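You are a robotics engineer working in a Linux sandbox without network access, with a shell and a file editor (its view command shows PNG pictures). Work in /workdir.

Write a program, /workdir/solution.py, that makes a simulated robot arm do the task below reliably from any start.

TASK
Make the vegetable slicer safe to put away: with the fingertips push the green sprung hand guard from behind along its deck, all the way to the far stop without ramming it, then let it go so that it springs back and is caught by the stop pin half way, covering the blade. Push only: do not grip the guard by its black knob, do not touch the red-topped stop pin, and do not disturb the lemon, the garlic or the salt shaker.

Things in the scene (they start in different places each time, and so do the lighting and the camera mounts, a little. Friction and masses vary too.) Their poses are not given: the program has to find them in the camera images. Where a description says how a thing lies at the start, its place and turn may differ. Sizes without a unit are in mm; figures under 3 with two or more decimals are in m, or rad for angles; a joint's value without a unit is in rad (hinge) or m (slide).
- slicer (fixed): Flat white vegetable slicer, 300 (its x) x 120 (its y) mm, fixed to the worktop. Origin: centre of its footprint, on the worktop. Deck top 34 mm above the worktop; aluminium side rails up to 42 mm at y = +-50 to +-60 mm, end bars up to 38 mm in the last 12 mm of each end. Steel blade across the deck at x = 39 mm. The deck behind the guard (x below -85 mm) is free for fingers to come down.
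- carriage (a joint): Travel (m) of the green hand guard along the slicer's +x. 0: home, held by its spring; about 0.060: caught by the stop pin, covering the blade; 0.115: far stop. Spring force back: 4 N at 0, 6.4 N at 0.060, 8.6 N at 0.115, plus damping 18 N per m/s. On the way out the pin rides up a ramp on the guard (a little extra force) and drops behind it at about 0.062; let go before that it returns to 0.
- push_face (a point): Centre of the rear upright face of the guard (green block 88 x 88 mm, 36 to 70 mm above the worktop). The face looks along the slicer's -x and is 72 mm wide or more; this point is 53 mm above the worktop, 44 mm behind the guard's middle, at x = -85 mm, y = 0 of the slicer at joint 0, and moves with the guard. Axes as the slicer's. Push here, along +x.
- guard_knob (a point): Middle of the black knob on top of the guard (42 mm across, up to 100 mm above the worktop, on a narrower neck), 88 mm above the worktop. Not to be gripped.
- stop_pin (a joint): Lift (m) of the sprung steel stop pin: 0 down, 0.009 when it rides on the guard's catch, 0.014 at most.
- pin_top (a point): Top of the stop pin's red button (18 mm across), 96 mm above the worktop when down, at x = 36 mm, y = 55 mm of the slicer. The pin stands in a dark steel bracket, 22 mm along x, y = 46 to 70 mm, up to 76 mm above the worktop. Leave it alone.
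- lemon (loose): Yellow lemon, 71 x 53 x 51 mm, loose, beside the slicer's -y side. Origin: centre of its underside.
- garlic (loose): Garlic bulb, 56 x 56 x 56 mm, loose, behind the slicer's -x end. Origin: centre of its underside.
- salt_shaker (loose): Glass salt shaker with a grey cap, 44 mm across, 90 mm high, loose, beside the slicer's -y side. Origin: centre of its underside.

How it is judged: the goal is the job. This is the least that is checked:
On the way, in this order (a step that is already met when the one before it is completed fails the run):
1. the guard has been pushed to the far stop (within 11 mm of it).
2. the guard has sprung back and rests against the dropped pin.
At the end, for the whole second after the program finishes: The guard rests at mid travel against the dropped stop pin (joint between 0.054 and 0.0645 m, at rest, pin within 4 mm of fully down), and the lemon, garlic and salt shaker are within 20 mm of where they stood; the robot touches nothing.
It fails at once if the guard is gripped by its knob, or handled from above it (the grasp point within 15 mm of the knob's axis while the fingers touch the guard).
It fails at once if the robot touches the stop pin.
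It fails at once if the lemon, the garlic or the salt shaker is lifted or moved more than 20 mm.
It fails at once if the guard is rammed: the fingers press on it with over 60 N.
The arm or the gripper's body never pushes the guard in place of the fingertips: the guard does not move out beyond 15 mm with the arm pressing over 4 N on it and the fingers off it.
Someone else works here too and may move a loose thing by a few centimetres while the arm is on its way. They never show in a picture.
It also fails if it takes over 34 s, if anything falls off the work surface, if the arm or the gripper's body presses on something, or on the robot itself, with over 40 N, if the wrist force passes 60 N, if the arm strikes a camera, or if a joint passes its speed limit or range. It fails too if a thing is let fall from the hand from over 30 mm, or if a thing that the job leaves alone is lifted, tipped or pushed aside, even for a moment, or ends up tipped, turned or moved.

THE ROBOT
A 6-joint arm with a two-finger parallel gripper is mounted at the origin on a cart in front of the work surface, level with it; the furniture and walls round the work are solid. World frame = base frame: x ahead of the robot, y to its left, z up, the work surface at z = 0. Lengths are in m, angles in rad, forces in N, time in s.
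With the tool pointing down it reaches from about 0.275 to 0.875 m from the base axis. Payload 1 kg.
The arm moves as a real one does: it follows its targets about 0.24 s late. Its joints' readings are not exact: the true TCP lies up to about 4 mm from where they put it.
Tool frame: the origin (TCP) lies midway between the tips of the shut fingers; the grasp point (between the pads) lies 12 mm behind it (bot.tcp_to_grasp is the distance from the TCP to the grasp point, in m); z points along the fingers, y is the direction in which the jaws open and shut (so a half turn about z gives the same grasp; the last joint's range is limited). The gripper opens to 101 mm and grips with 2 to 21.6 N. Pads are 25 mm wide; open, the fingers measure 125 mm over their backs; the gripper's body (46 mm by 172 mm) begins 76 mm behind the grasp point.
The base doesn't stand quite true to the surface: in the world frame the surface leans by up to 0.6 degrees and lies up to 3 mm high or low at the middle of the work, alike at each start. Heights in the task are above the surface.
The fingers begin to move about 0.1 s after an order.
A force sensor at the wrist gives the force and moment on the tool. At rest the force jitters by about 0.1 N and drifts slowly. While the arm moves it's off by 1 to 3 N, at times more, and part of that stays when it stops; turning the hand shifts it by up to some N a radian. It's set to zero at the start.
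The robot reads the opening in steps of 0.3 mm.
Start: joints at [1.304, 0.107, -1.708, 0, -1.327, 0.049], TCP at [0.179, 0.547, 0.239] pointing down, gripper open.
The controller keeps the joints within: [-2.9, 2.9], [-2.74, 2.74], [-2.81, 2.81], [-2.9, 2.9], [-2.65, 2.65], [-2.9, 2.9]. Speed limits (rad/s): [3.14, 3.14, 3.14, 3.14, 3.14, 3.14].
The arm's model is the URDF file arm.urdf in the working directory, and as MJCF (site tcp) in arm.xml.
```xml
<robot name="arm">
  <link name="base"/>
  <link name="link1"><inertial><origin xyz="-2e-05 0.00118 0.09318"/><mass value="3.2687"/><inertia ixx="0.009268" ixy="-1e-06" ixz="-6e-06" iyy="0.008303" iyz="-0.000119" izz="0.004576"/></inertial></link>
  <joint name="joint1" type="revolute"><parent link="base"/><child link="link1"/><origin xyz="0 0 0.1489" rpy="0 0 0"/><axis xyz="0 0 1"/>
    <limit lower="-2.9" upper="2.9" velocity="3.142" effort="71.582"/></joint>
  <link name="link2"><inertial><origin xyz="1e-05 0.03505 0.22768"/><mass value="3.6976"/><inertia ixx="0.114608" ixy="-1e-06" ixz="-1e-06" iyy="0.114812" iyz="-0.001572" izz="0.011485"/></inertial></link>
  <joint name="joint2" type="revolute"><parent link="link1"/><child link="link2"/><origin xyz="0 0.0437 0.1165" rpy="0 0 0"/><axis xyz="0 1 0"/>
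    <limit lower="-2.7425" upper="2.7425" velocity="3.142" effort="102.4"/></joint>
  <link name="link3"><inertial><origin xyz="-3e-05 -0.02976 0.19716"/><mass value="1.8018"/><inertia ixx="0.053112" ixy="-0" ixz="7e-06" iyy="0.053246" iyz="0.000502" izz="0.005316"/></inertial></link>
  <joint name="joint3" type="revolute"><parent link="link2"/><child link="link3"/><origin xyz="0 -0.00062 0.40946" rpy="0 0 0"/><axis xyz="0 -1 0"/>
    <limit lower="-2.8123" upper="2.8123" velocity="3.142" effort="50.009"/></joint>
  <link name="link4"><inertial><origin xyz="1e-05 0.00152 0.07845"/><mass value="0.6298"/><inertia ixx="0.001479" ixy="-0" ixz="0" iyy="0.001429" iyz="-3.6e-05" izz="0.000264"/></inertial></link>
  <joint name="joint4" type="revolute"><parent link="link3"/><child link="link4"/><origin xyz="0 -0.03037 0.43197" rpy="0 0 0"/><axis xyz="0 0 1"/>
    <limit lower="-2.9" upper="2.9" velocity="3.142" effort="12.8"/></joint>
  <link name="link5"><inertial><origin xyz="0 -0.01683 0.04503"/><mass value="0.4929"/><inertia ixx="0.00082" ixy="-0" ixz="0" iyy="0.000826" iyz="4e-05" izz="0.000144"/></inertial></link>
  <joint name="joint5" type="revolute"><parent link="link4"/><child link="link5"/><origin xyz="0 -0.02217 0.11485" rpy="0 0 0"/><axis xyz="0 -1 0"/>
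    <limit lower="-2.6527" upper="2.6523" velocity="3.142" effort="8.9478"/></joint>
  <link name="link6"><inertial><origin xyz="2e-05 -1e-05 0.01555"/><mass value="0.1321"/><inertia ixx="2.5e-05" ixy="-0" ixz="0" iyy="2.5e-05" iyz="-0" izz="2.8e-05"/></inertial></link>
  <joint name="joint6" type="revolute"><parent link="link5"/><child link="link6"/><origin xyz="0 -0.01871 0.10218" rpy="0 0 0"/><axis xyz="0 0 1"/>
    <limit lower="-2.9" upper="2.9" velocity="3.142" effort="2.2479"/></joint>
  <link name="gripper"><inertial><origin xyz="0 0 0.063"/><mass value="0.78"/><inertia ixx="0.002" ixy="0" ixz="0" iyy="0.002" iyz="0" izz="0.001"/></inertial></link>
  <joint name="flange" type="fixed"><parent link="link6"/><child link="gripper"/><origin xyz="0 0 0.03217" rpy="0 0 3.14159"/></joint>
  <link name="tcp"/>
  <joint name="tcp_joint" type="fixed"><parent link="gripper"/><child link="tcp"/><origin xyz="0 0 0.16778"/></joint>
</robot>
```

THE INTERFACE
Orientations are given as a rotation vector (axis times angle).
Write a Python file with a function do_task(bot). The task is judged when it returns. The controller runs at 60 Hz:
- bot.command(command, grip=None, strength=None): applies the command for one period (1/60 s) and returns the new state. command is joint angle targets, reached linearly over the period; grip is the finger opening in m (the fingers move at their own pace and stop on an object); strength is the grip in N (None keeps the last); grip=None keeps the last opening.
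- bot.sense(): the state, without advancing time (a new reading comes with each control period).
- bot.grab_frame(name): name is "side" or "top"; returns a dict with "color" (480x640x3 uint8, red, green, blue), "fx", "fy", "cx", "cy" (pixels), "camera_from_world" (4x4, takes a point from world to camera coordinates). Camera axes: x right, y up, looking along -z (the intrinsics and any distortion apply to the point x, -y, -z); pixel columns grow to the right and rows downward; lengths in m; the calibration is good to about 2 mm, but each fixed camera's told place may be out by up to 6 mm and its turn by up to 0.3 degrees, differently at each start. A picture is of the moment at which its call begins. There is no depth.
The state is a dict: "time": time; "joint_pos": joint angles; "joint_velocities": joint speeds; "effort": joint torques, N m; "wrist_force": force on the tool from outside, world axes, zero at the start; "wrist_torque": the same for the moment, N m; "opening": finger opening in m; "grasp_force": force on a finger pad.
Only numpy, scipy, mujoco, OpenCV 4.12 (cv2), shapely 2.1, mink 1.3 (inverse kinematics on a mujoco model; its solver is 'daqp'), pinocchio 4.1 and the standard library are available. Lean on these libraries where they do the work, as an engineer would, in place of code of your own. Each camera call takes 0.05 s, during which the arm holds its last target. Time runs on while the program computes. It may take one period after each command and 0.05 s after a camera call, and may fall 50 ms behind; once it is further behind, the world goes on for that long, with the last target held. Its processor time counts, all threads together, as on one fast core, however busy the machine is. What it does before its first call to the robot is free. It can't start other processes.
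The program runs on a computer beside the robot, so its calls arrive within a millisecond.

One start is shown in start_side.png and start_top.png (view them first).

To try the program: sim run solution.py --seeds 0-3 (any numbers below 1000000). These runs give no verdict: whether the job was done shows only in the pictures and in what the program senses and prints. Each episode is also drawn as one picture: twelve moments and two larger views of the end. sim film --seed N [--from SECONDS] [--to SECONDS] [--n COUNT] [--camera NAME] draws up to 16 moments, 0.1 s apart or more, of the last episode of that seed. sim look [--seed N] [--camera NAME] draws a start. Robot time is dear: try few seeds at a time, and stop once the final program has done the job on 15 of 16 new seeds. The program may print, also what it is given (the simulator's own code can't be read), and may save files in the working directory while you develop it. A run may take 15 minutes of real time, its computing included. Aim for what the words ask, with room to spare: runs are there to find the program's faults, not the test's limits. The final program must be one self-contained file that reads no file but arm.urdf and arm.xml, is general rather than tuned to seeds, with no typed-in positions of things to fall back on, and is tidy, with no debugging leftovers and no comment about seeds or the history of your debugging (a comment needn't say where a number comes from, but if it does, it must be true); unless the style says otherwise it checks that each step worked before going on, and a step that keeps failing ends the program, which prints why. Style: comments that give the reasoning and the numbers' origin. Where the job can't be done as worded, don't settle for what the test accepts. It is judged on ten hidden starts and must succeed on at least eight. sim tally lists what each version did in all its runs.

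View /workdir/start_side.png

View /workdir/start_top.png

```bash
cd /workdir; ls -la; cat arm.xml; sim --help; nproc
```

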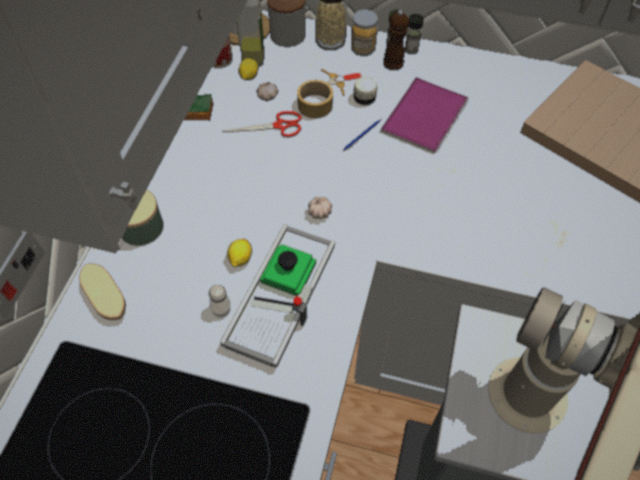

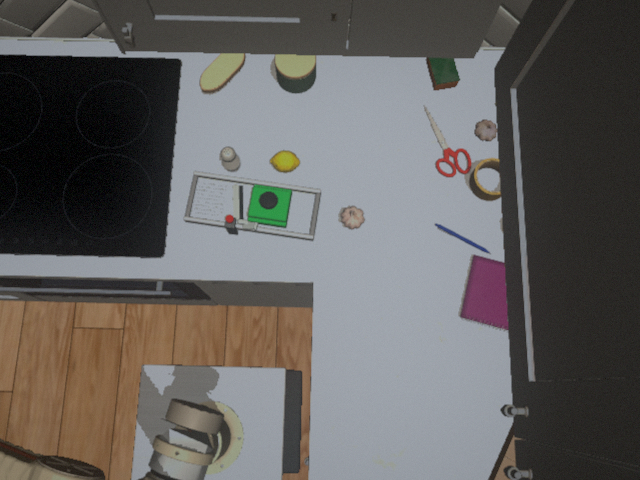

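```text
total 972
drwxr-xr-x  3 agent agent   4096 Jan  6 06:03 .
drwxr-xr-x 23 root  root    4096 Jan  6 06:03 ..
-rw-r--r--  1 agent agent   3043 Jan  1  1970 arm.urdf
-rw-r--r--  1 agent agent   2086 Jan  1  1970 arm.xml
drwxr-xr-x  2 agent agent   4096 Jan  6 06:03 pics
-rw-r--r--  1 agent agent 496540 Jan  1  1970 start_side.png
-rw-r--r--  1 agent agent 471139 Jan  1  1970 start_top.png
<mujoco model="arm">
  <compiler angle="radian" eulerseq="XYZ"/>
  <worldbody>
    <body name="link1" pos="0 0 0.1489" euler="0 0 0">
      <joint name="joint1" axis="0 0 1" range="-2.9 2.9" armature="0.785"/>
      <inertial pos="-2e-05 0.00118 0.09318" mass="3.2687" fullinertia="0.009268 0.008303 0.004576 -1e-06 -6e-06 -0.000119"/>
      <body name="link2" pos="0 0.0437 0.1165" euler="0 0 0">
        <joint name="joint2" axis="0 1 0" range="-2.7425 2.7425" armature="1.31"/>
        <inertial pos="1e-05 0.03505 0.22768" mass="3.6976" fullinertia="0.114608 0.114812 0.011485 -1e-06 -1e-06 -0.001572"/>
        <body name="link3" pos="0 -0.00062 0.40946" euler="0 0 0">
          <joint name="joint3" axis="0 -1 0" range="-2.8123 2.8123" armature="0.429"/>
          <inertial pos="-3e-05 -0.02976 0.19716" mass="1.8018" fullinertia="0.053112 0.053246 0.005316 -0 7e-06 0.000502"/>
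          <body name="link4" pos="0 -0.03037 0.43197" euler="0 0 0">
            <joint name="joint4" axis="0 0 1" range="-2.9 2.9" armature="0.0767"/>
            <inertial pos="1e-05 0.00152 0.07845" mass="0.6298" fullinertia="0.001479 0.001429 0.000264 -0 0 -3.6e-05"/>
            <body name="link5" pos="0 -0.02217 0.11485" euler="0 0 0">
              <joint name="joint5" axis="0 -1 0" range="-2.6527 2.6523" armature="0.0409"/>
              <inertial pos="0 -0.01683 0.04503" mass="0.4929" fullinertia="0.00082 0.000826 0.000144 -0 0 4e-05"/>
              <body name="link6" pos="0 -0.01871 0.10218" euler="0 0 0">
                <joint name="joint6" axis="0 0 1" range="-2.9 2.9" armature="0.00457"/>
                <inertial pos="2e-05 -1e-05 0.01555" mass="0.1321" fullinertia="2.5e-05 2.5e-05 2.8e-05 -0 0 -0"/>
                <body name="gripper" pos="0 0 0.03217" euler="0 0 3.14159">
                  <inertial pos="0 0 0.063" mass="0.78" diaginertia="0.002 0.002 0.001"/>
                  <site name="tcp" pos="0 0 0.16778"/>
                </body>
              </body>
            </body>
          </body>
        </body>
      </body>
    </body>
  </worldbody>
</mujoco>usage: sim [-h] {run,look,film,tally} ...

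positional arguments:
  {run,look,film,tally}

options:
  -h, --help            show this help message and exit
4
```

```bash
cd /workdir; sim run --help; sim look --help; sim film --help; for s in 0 1 2 3 4 5; do sim look --seed $s; done; ls pics
```

```text
usage: sim run [-h] [--seeds SEEDS] [--film] program

positional arguments:
  program

options:
  -h, --help     show this help message and exit
  --seeds SEEDS
  --film
usage: sim look [-h] [--seed SEED] [--camera CAMERA]

options:
  -h, --help       show this help message and exit
  --seed SEED
  --camera CAMERA
usage: sim film [-h] [--seed SEED] [--from START] [--to STOP] [--n N]
                [--camera CAMERA]

options:
  -h, --help       show this help message and exit
  --seed SEED
  --from START
  --to STOP
  --n N
  --camera CAMERA
picture: /workdir/pics/look_1.png
picture: /workdir/pics/look_2.png
picture: /workdir/pics/look_3.png
picture: /workdir/pics/look_4.png
picture: /workdir/pics/look_5.png
picture: /workdir/pics/look_6.png
look_1.png
look_2.png
look_3.png
look_4.png
look_5.png
look_6.png
```

```bash
cd /workdir; python3 -c "
import cv2,numpy as np
ims=[cv2.imread(f'pics/look_{i}.png') for i in range(1,7)]
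print(ims[0].shape)
cv2.imwrite('m.png',np.vstack([np.hstack(ims[i:i+2]) for i in (0,2,4)]) if ims[0].shape[1]<700 else np.vstack(ims[:3]))
"
cat > grab.py <<'E'
import numpy as np, pickle, time, os
def do_task(bot):
    s=bot.sense()
    out={c:[bot.grab_frame(c) for _ in range(3)] for c in ('top','side')}
    os.makedirs('data',exist_ok=True)
    pickle.dump(out,open('data/%d.pkl'%len(os.listdir('data')),'wb'))
    print(s, bot.tcp_to_grasp, [a for a in dir(bot) if a[0]!='_'])
    for c in out: print({k:v for k,v in out[c][0].items() if k!='color'})
E
sim run grab.py --seeds 0
```

View /workdir/m.png

```text
(480, 640, 3)
seed 0: ran (1.6 s)
  peaks (forces smoothed over 0.04 s; joint_speed as a share of its limit): {'wrist_N': 0.36, 'joint_speed': 0.0}
  printed:
    {'time': 0.0, 'joint_pos': array([ 1.3040068 ,  0.1064873 , -1.72189658,  0.00272817, -1.32730324,
            0.04896587]), 'joint_velocities': array([ 0.00136218,  0.00347655, -0.00551375,  0.00154236,  0.00124961,
           -0.00028543]), 'effort': array([-2.32625899e-01, -1.69463098e+01,  1.36272244e+01, -6.37757597e-01,
           -7.08878950e-02,  4.42287080e-03]), 'wrist_force': array([0., 0., 0.]), 'wrist_torque': array([-3.30051701e-05, -4.64393288e-04,  2.80916329e-04]), 'grasp_force': 0.0, 'opening': 0.10064999999999999} 0.0115 ['IKError', 'command', 'grab_frame', 'sense', 'tcp_to_grasp']
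    {'fx': 610.163633231683, 'fy': 610.163633231683, 'cx': 313.86140727447116, 'cy': 229.95109430783032, 'camera_from_world': array([[ 2.90106120e-02, -9.99578807e-01,  7.70584068e-04,
            -1.95049943e-01],
           [ 9.67926947e-01,  2.82844307e-02,  2.49634565e-01,
            -4.69117953e-01],
           [-2.49551216e-01, -6.49618241e-03,  9.68339811e-01,
            -1.28367867e+00],
           [ 0.00000000e+00,  0.00000000e+00,  0.00000000e+00,
             1.00000000e+00]])}
    {'fx': 640.3215013453533, 'fy': 640.3215013453533, 'cx': 323.39942726859044, 'cy': 238.22891192616947, 'camera_from_world': array([[-0.97536122, -0.22060805,  0.00160488,  0.38875959],
           [ 0.18249116, -0.80270693,  0.56776629, -0.29923967],
           [-0.12396557,  0.5540701 ,  0.82318823, -1.2240658 ],
           [ 0.        ,  0.        ,  0.        ,  1.        ]])}
1 run
```

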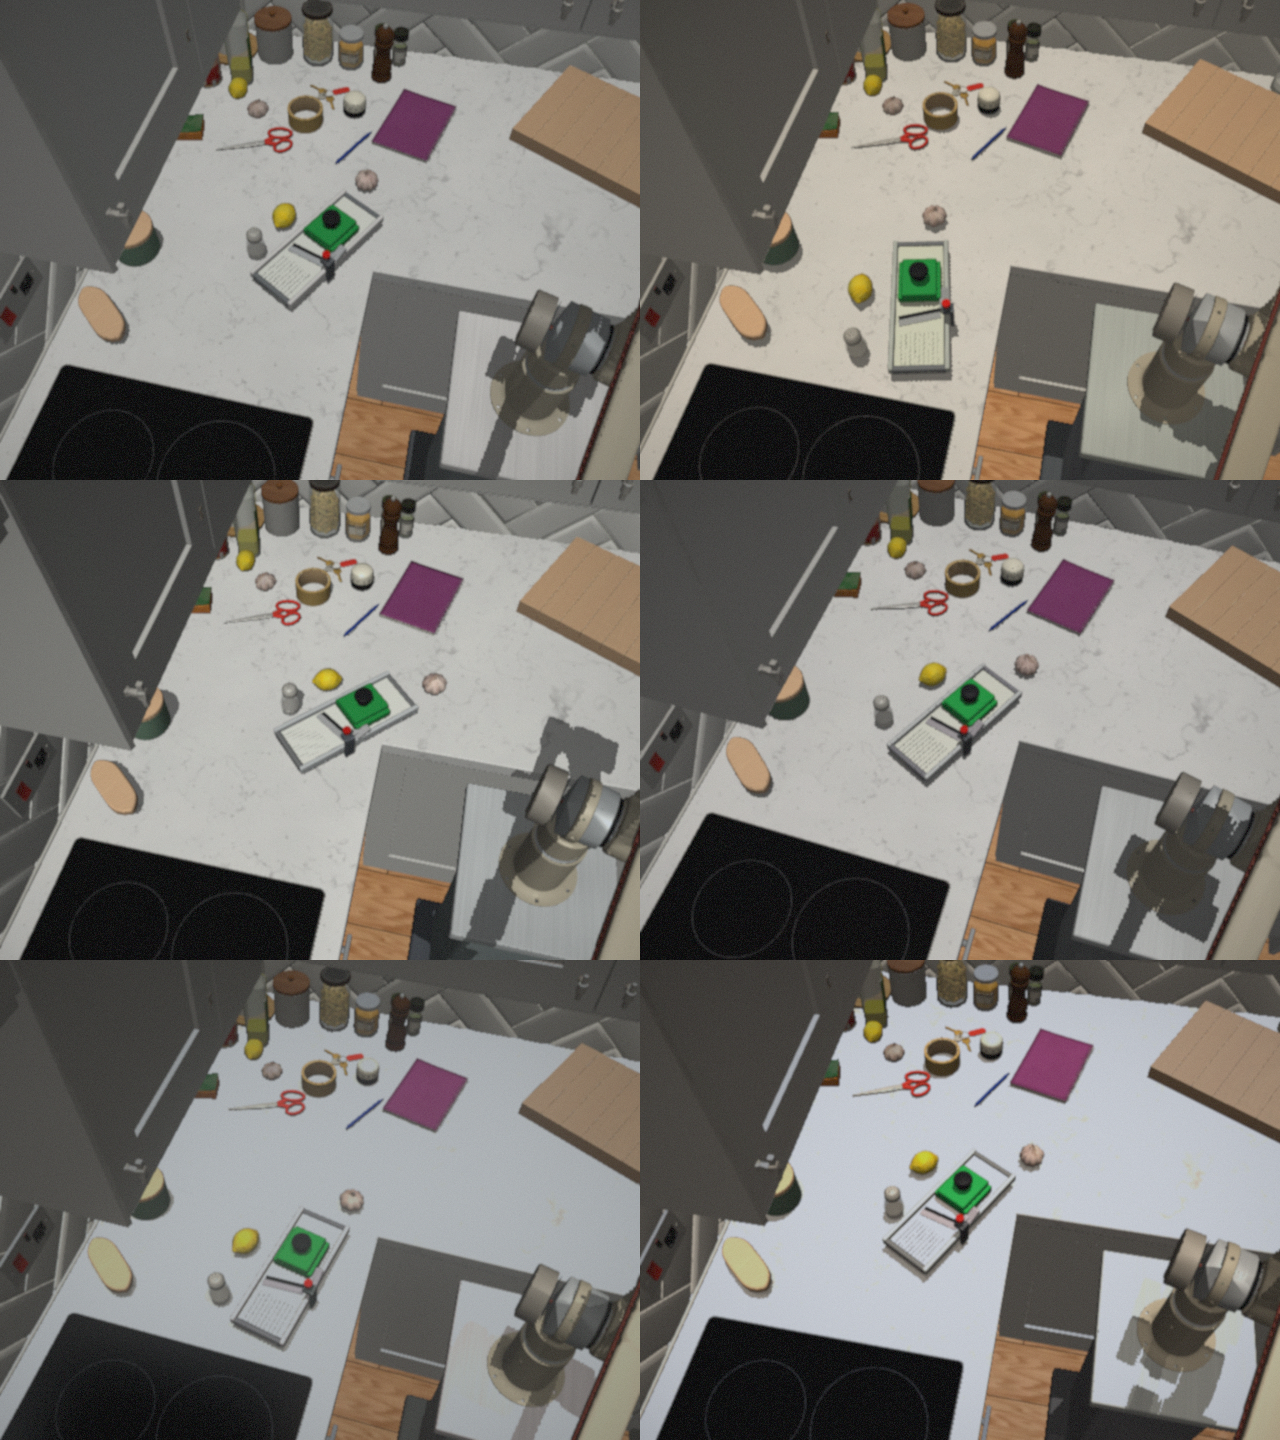

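```bash
cd /workdir; sed -i '/print/d' grab.py; for s in 1 2 3 4 5 6 7; do sim run grab.py --seeds $s | head -1; done; ls data pics; python3 -c "
import cv2,numpy as np,pickle
rows=[]
for i in range(8):
    d=pickle.load(open(f'data/{i}.pkl','rb'))
    r=[]
    for c in ('top','side'):
        f=d[c][0];T=f['camera_from_world'];print(i,c,np.linalg.inv(T)[:3,3].round(3))
        im=f['color'];h=cv2.cvtColor(im,cv2.COLOR_RGB2HSV)
        m=cv2.inRange(h,(50,130,50),(80,255,255));n,l,s,ce=cv2.connectedComponentsWithStats(m);k=1+s[1:,4].argmax();u,v=ce[k].astype(int)
        r.append(cv2.resize(im[v-80:v+80,u-100:u+100,::-1],None,fx=4,fy=4,interpolation=cv2.INTER_CUBIC))
    rows.append(np.hstack(r))
cv2.imwrite('m.png',np.vstack(rows[:2]));cv2.imwrite('m2.png',np.vstack([rows[2],rows[4]]))
"
```

View /workdir/m.png

View /workdir/m2.png

```text
seed 1: ran (1.6 s)
seed 2: ran (1.6 s)
seed 3: ran (1.6 s)
seed 4: ran (1.6 s)
seed 5: ran (1.6 s)
seed 6: ran (1.6 s)
seed 7: ran (1.6 s)
data:
0.pkl
1.pkl
2.pkl
3.pkl
4.pkl
5.pkl
6.pkl
7.pkl

pics:
look_1.png
look_2.png
look_3.png
look_4.png
look_5.png
look_6.png
0 top [ 0.139 -0.19   1.36 ]
0 side [0.282 0.524 1.177]
1 top [ 0.139 -0.201  1.356]
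1 side [0.3   0.529 1.2  ]
2 top [ 0.126 -0.208  1.385]
2 side [0.305 0.524 1.195]
3 top [ 0.141 -0.209  1.38 ]
3 side [0.282 0.521 1.192]
4 top [ 0.141 -0.203  1.352]
4 side [0.289 0.53  1.201]
5 top [ 0.116 -0.202  1.383]
5 side [0.311 0.519 1.186]
6 top [ 0.124 -0.221  1.383]
6 side [0.285 0.519 1.201]
7 top [ 0.14  -0.192  1.353]
7 side [0.284 0.505 1.171]
```

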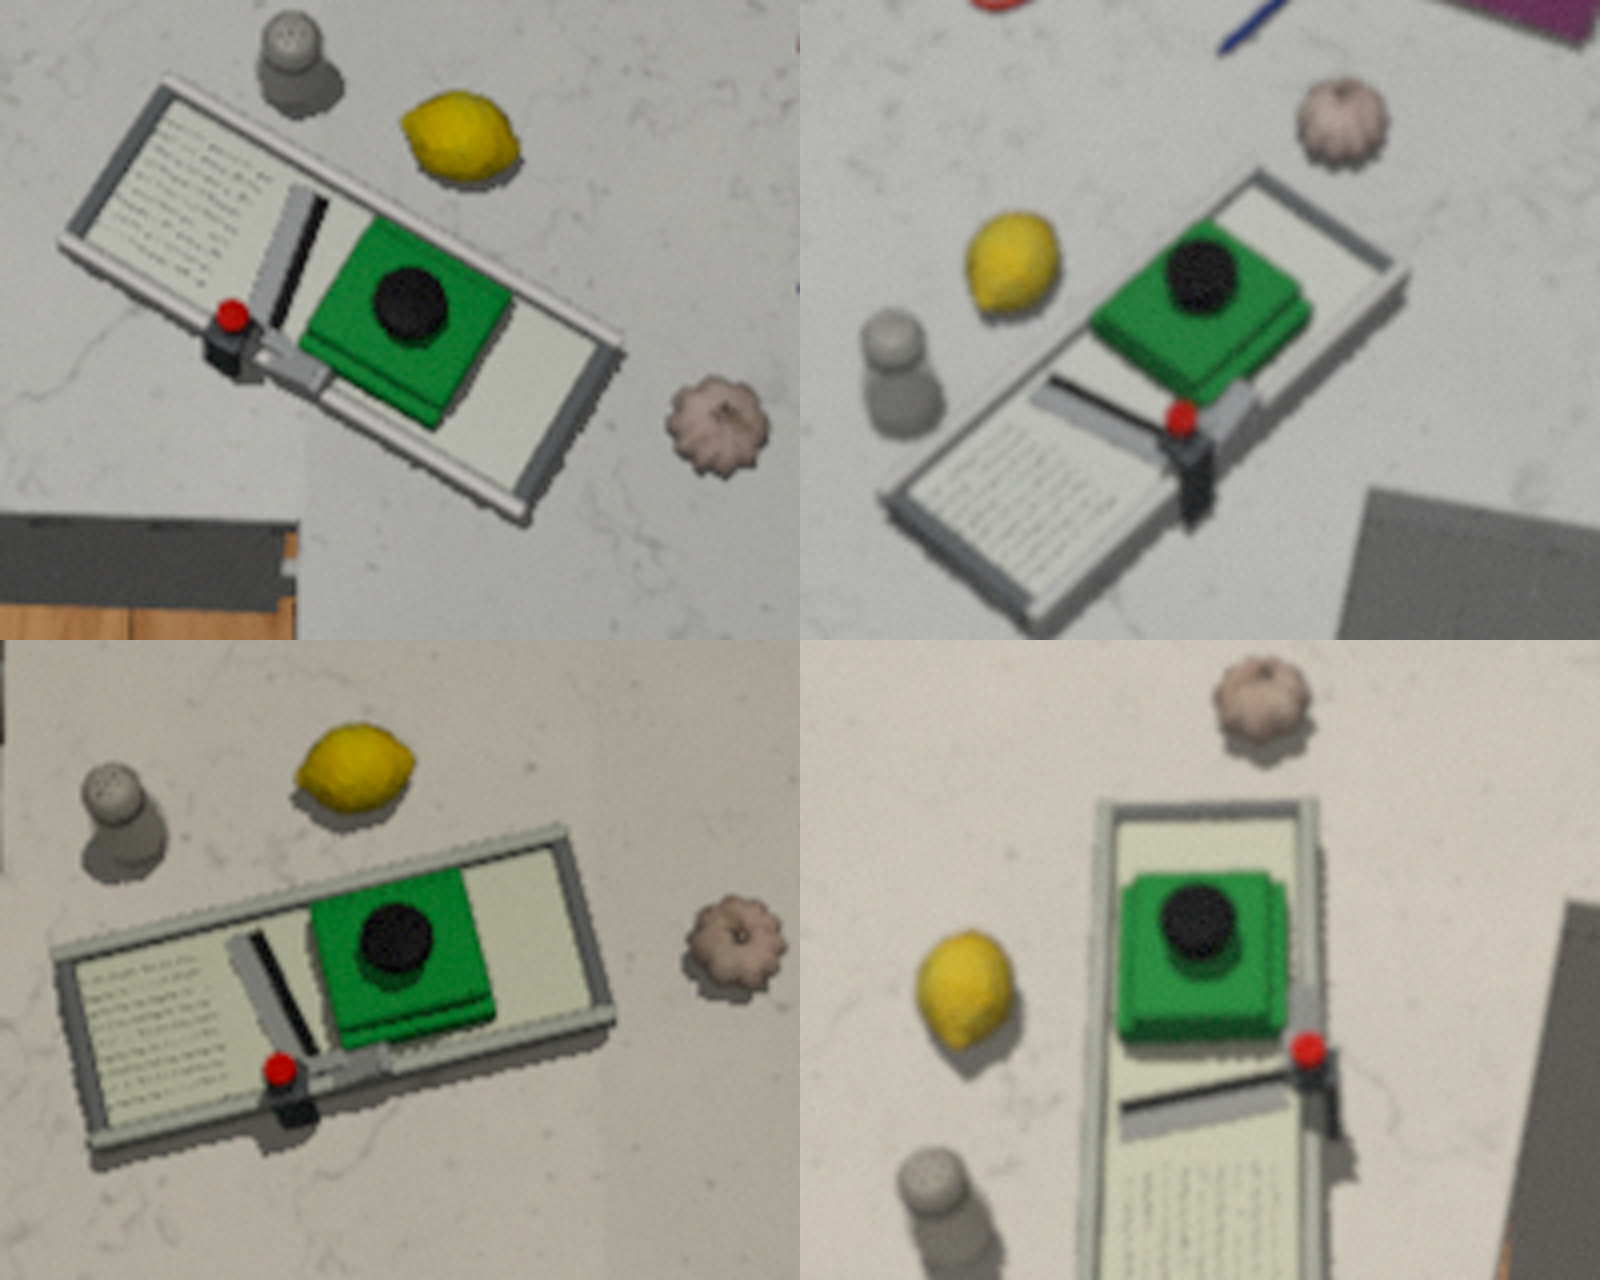

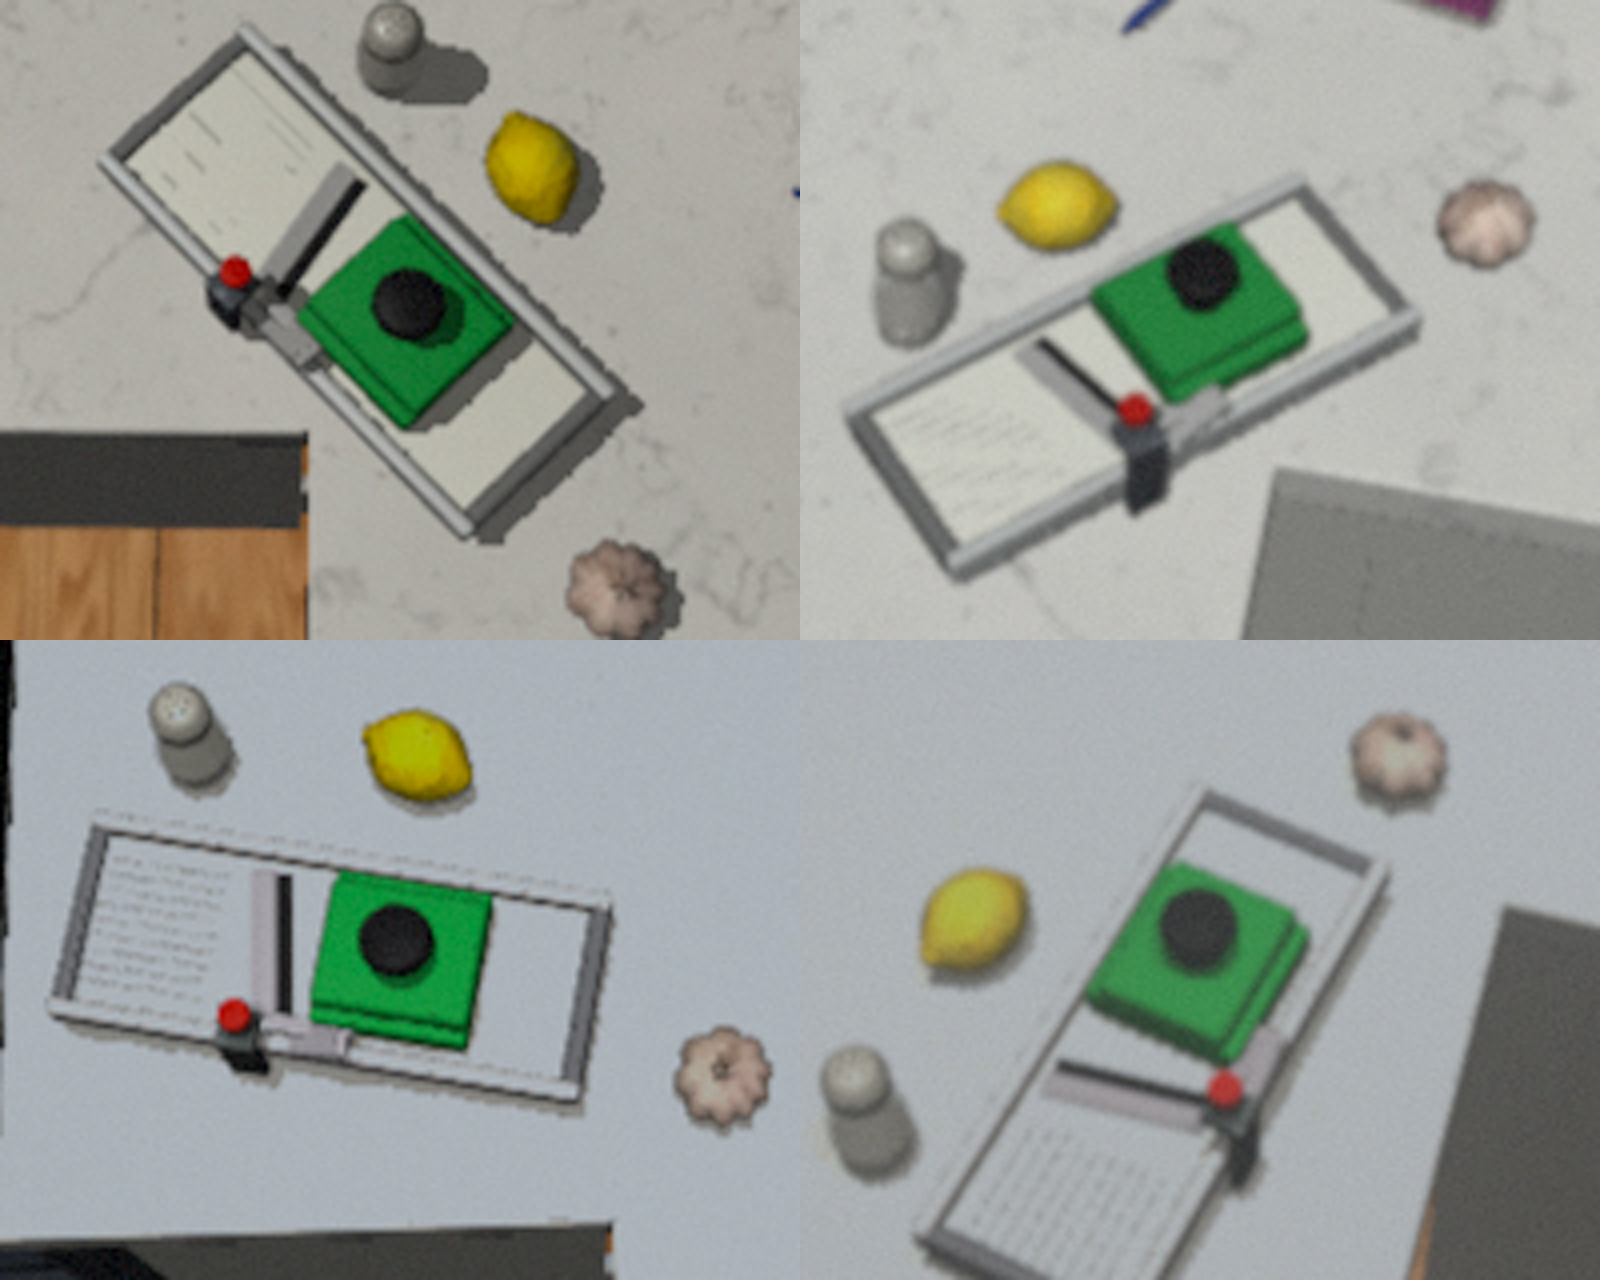

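```bash
cd /workdir; cat > vis.py <<'E'
import cv2, numpy as np
KNOB_HOME = np.array([-0.041, 0.0, 0.088])
KNOB_RADIUS = 0.021
BUTTON = np.array([0.036, 0.055, 0.093])
BUTTON_RADIUS = 0.009
GUARD_SIDE = 0.088
GUARD_TOP = 0.070

def on_level(frame, pixel, height):
    """World point at which a pixel's ray meets a level plane, and the size of a pixel there."""
    pose = np.linalg.inv(frame["camera_from_world"])
    ray = pose[:3, :3] @ [(pixel[0] - frame["cx"]) / frame["fx"], (frame["cy"] - pixel[1]) / frame["fy"], -1.0]
    depth = (height - pose[2, 3]) / ray[2]
    return (pose[:3, 3] + depth * ray)[:2], depth / frame["fx"]

def blobs(frame, mask, height, area, low, high):
    count, labels, stats, centres = cv2.connectedComponentsWithStats(mask.astype(np.uint8))
    for i in range(1, count):
        place, pixel_size = on_level(frame, centres[i], height)
        r=stats[i, cv2.CC_STAT_AREA] * pixel_size ** 2 / area
        if low < r < high:
            yield place, labels == i, r

def find(frame):
    rgb = cv2.GaussianBlur(frame["color"], (3, 3), 0).astype(np.float32)
    r, g, b = cv2.split(rgb)
    green = (g > 1.35 * np.maximum(r, b)) & (g - np.maximum(r, b) > 15)
    red = (r > 1.8 * np.maximum(g, b)) & (r - np.maximum(g, b) > 40)
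    buttons = list(blobs(frame, red, BUTTON[2], np.pi * BUTTON_RADIUS ** 2, 0.4, 2.5))
    out=[]
    for middle, guard, gr in blobs(frame, green, GUARD_TOP, GUARD_SIDE ** 2, 0.5, 1.6):
        level = np.median(g[guard])
        dark = rgb.max(axis=2) < 0.6 * level
        dark = cv2.morphologyEx((dark & ~green).astype(np.uint8), cv2.MORPH_OPEN, cv2.getStructuringElement(cv2.MORPH_ELLIPSE, (9, 9)))
        for knob, km, kr in blobs(frame, dark, KNOB_HOME[2], np.pi * KNOB_RADIUS ** 2, 0.6, 1.6):
            if np.linalg.norm(knob - middle) > 0.025: continue
            for p,bm,br in buttons:
                if np.linalg.norm(p-knob)<0.12: out.append((knob,p,(gr,kr,br,np.linalg.norm(knob - middle)),guard,km,bm))
    return out
if __name__=='__main__':
    import pickle,time,os
    np.set_printoptions(precision=3,suppress=True,linewidth=200)
    tiles=[]
    for i in range(8):
        d=pickle.load(open(f'data/{i}.pkl','rb'))
        for c in ('top','side'):
            for f in d[c][:2]:
                t=time.time();o=find(f);t=time.time()-t
                for k,p,rr,gm,km,bm in o:
                    v=p-k;yaw=np.degrees(np.arctan2(v[1],v[0])-np.arctan2(55,77))
                    print(i,c,(k*1e3).round(1),(p*1e3).round(1),'d %.1f yaw %.1f'%(np.linalg.norm(v)*1e3,yaw),np.array(rr),'%.3f'%t)
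                if not o: print(i,c,'none')
            # rectified view at rail height
            yaw=np.radians(yaw);R=np.array([[np.cos(yaw),-np.sin(yaw)],[np.sin(yaw),np.cos(yaw)]]);o=k-R@KNOB_HOME[:2]
            X,Y=np.meshgrid(np.arange(-200,200)/1e3,-np.arange(-90,90)/1e3)
            P=np.dstack([X,Y])@R.T+o;P=np.dstack([P,np.full_like(X,.042),np.ones_like(X)])@f['camera_from_world'].T
            u=f['cx']+f['fx']*P[...,0]/-P[...,2];v=f['cy']-f['fy']*P[...,1]/-P[...,2]
            im=f['color'].copy(); im[km]=(0,0,255)
            im=cv2.remap(im,u.astype('f4'),v.astype('f4'),cv2.INTER_CUBIC)[...,::-1].copy()
            cv2.rectangle(im,(50,30),(350,150),(255,0,255),1);tiles.append(im)
    cv2.imwrite('m.png',np.vstack([np.hstack(tiles[i:i+4]) for i in range(0,16,4)]))
E
python3 vis.py
```

View /workdir/m.png

```text
0 top [ 450.7 -270.7] [ 439.9 -175.6] d 95.7 yaw 60.9 [0.84  0.774 0.985 0.007] 0.171
0 top [ 450.2 -270.5] [ 439.9 -175.6] d 95.5 yaw 60.7 [0.84  0.764 0.985 0.006] 0.055
0 side [ 441.9 -261.3] [ 431.5 -168.6] d 93.4 yaw 60.9 [0.719 0.691 0.883 0.016] 0.064
0 side [ 441.9 -261.5] [ 431.5 -168.6] d 93.5 yaw 60.9 [0.719 0.688 0.883 0.016] 0.081
1 top [ 514.8 -102.8] [442.9 -40.4] d 95.2 yaw 103.5 [0.847 0.72  1.033 0.008] 0.087
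1 top [ 514.7 -102.9] [442.9 -40.3] d 95.3 yaw 103.3 [0.848 0.726 1.015 0.008] 0.065
1 side [ 517.4 -113.6] [446.3 -50.2] d 95.2 yaw 102.7 [0.809 0.694 0.945 0.014] 0.050
1 side [ 517.4 -113.5] [446.4 -50.2] d 95.1 yaw 102.7 [0.808 0.693 0.945 0.014] 0.047
2 top [ 402.8 -268. ] [ 418.9 -173.2] d 96.1 yaw 44.8 [0.856 0.772 0.982 0.006] 0.049
2 top [ 402.8 -267.7] [ 418.9 -173.2] d 95.8 yaw 44.7 [0.859 0.758 0.982 0.006] 0.043
2 side [ 404.9 -260.3] [ 421.4 -164.6] d 97.1 yaw 44.7 [0.715 0.655 0.896 0.019] 0.042
2 side [ 404.6 -260.3] [ 421.4 -164.6] d 97.2 yaw 44.5 [0.714 0.648 0.896 0.018] 0.045
3 top [ 465.  -248.9] [ 449.4 -155.4] d 94.8 yaw 63.9 [0.836 0.762 0.962 0.006] 0.057
3 top [ 465.  -248.9] [ 449.4 -155.4] d 94.8 yaw 63.9 [0.836 0.762 0.962 0.006] 0.055
3 side [ 465.1 -249.3] [ 450.4 -155.7] d 94.8 yaw 63.4 [0.755 0.711 0.893 0.015] 0.043
3 side [ 464.9 -249.3] [ 450.5 -155.5] d 94.8 yaw 63.2 [0.753 0.71  0.909 0.015] 0.063
4 top [ 477.3 -102.8] [438.  -17.1] d 94.3 yaw 79.1 [0.834 0.723 0.971 0.007] 0.045
4 top [ 477.1 -102.8] [438.1 -17. ] d 94.3 yaw 78.9 [0.831 0.74  0.989 0.007] 0.038
4 side [ 481.6 -101.5] [442.7 -16.5] d 93.5 yaw 79.1 [0.704 0.817 0.758 0.011] 0.048
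4 side [ 481.6 -101.5] [442.7 -16.5] d 93.5 yaw 79.1 [0.706 0.817 0.758 0.011] 0.058
5 top [ 458.5 -219.9] [ 446.  -126.4] d 94.4 yaw 62.1 [0.837 0.716 0.936 0.007] 0.066
5 top [ 458.5 -219.6] [ 446.  -126.4] d 94.1 yaw 62.1 [0.835 0.727 0.936 0.007] 0.062
5 side [ 459.7 -219.3] [ 447.7 -126.5] d 93.6 yaw 61.9 [0.75  0.639 0.967 0.014] 0.054
5 side [ 459.8 -219.7] [ 447.7 -126.5] d 94.0 yaw 61.9 [0.75  0.636 0.967 0.014] 0.050
6 top [ 454.1 -255.2] [ 408.8 -171.2] d 95.5 yaw 82.8 [0.789 0.814 0.83  0.006] 0.042
6 top [ 454.2 -255.1] [ 408.8 -171.2] d 95.4 yaw 82.9 [0.788 0.82  0.83  0.007] 0.029
6 side [ 453.9 -251.6] [ 410.3 -167. ] d 95.2 yaw 81.8 [0.764 0.654 0.87  0.015] 0.043
6 side [ 454.  -251.6] [ 410.1 -167.1] d 95.2 yaw 81.9 [0.764 0.654 0.903 0.015] 0.051
7 top [ 498.7 -134. ] [460.4 -47.1] d 95.0 yaw 78.2 [0.832 0.774 0.976 0.007] 0.041
7 top [ 498.7 -133.9] [460.4 -47.1] d 94.9 yaw 78.3 [0.832 0.768 0.976 0.007] 0.047
7 side [ 496.6 -132.5] [459.6 -46.8] d 93.4 yaw 77.8 [0.768 0.729 0.95  0.013] 0.048
7 side [ 496.8 -132.7] [459.6 -46.8] d 93.6 yaw 77.9 [0.77  0.727 0.95  0.013] 0.036
```

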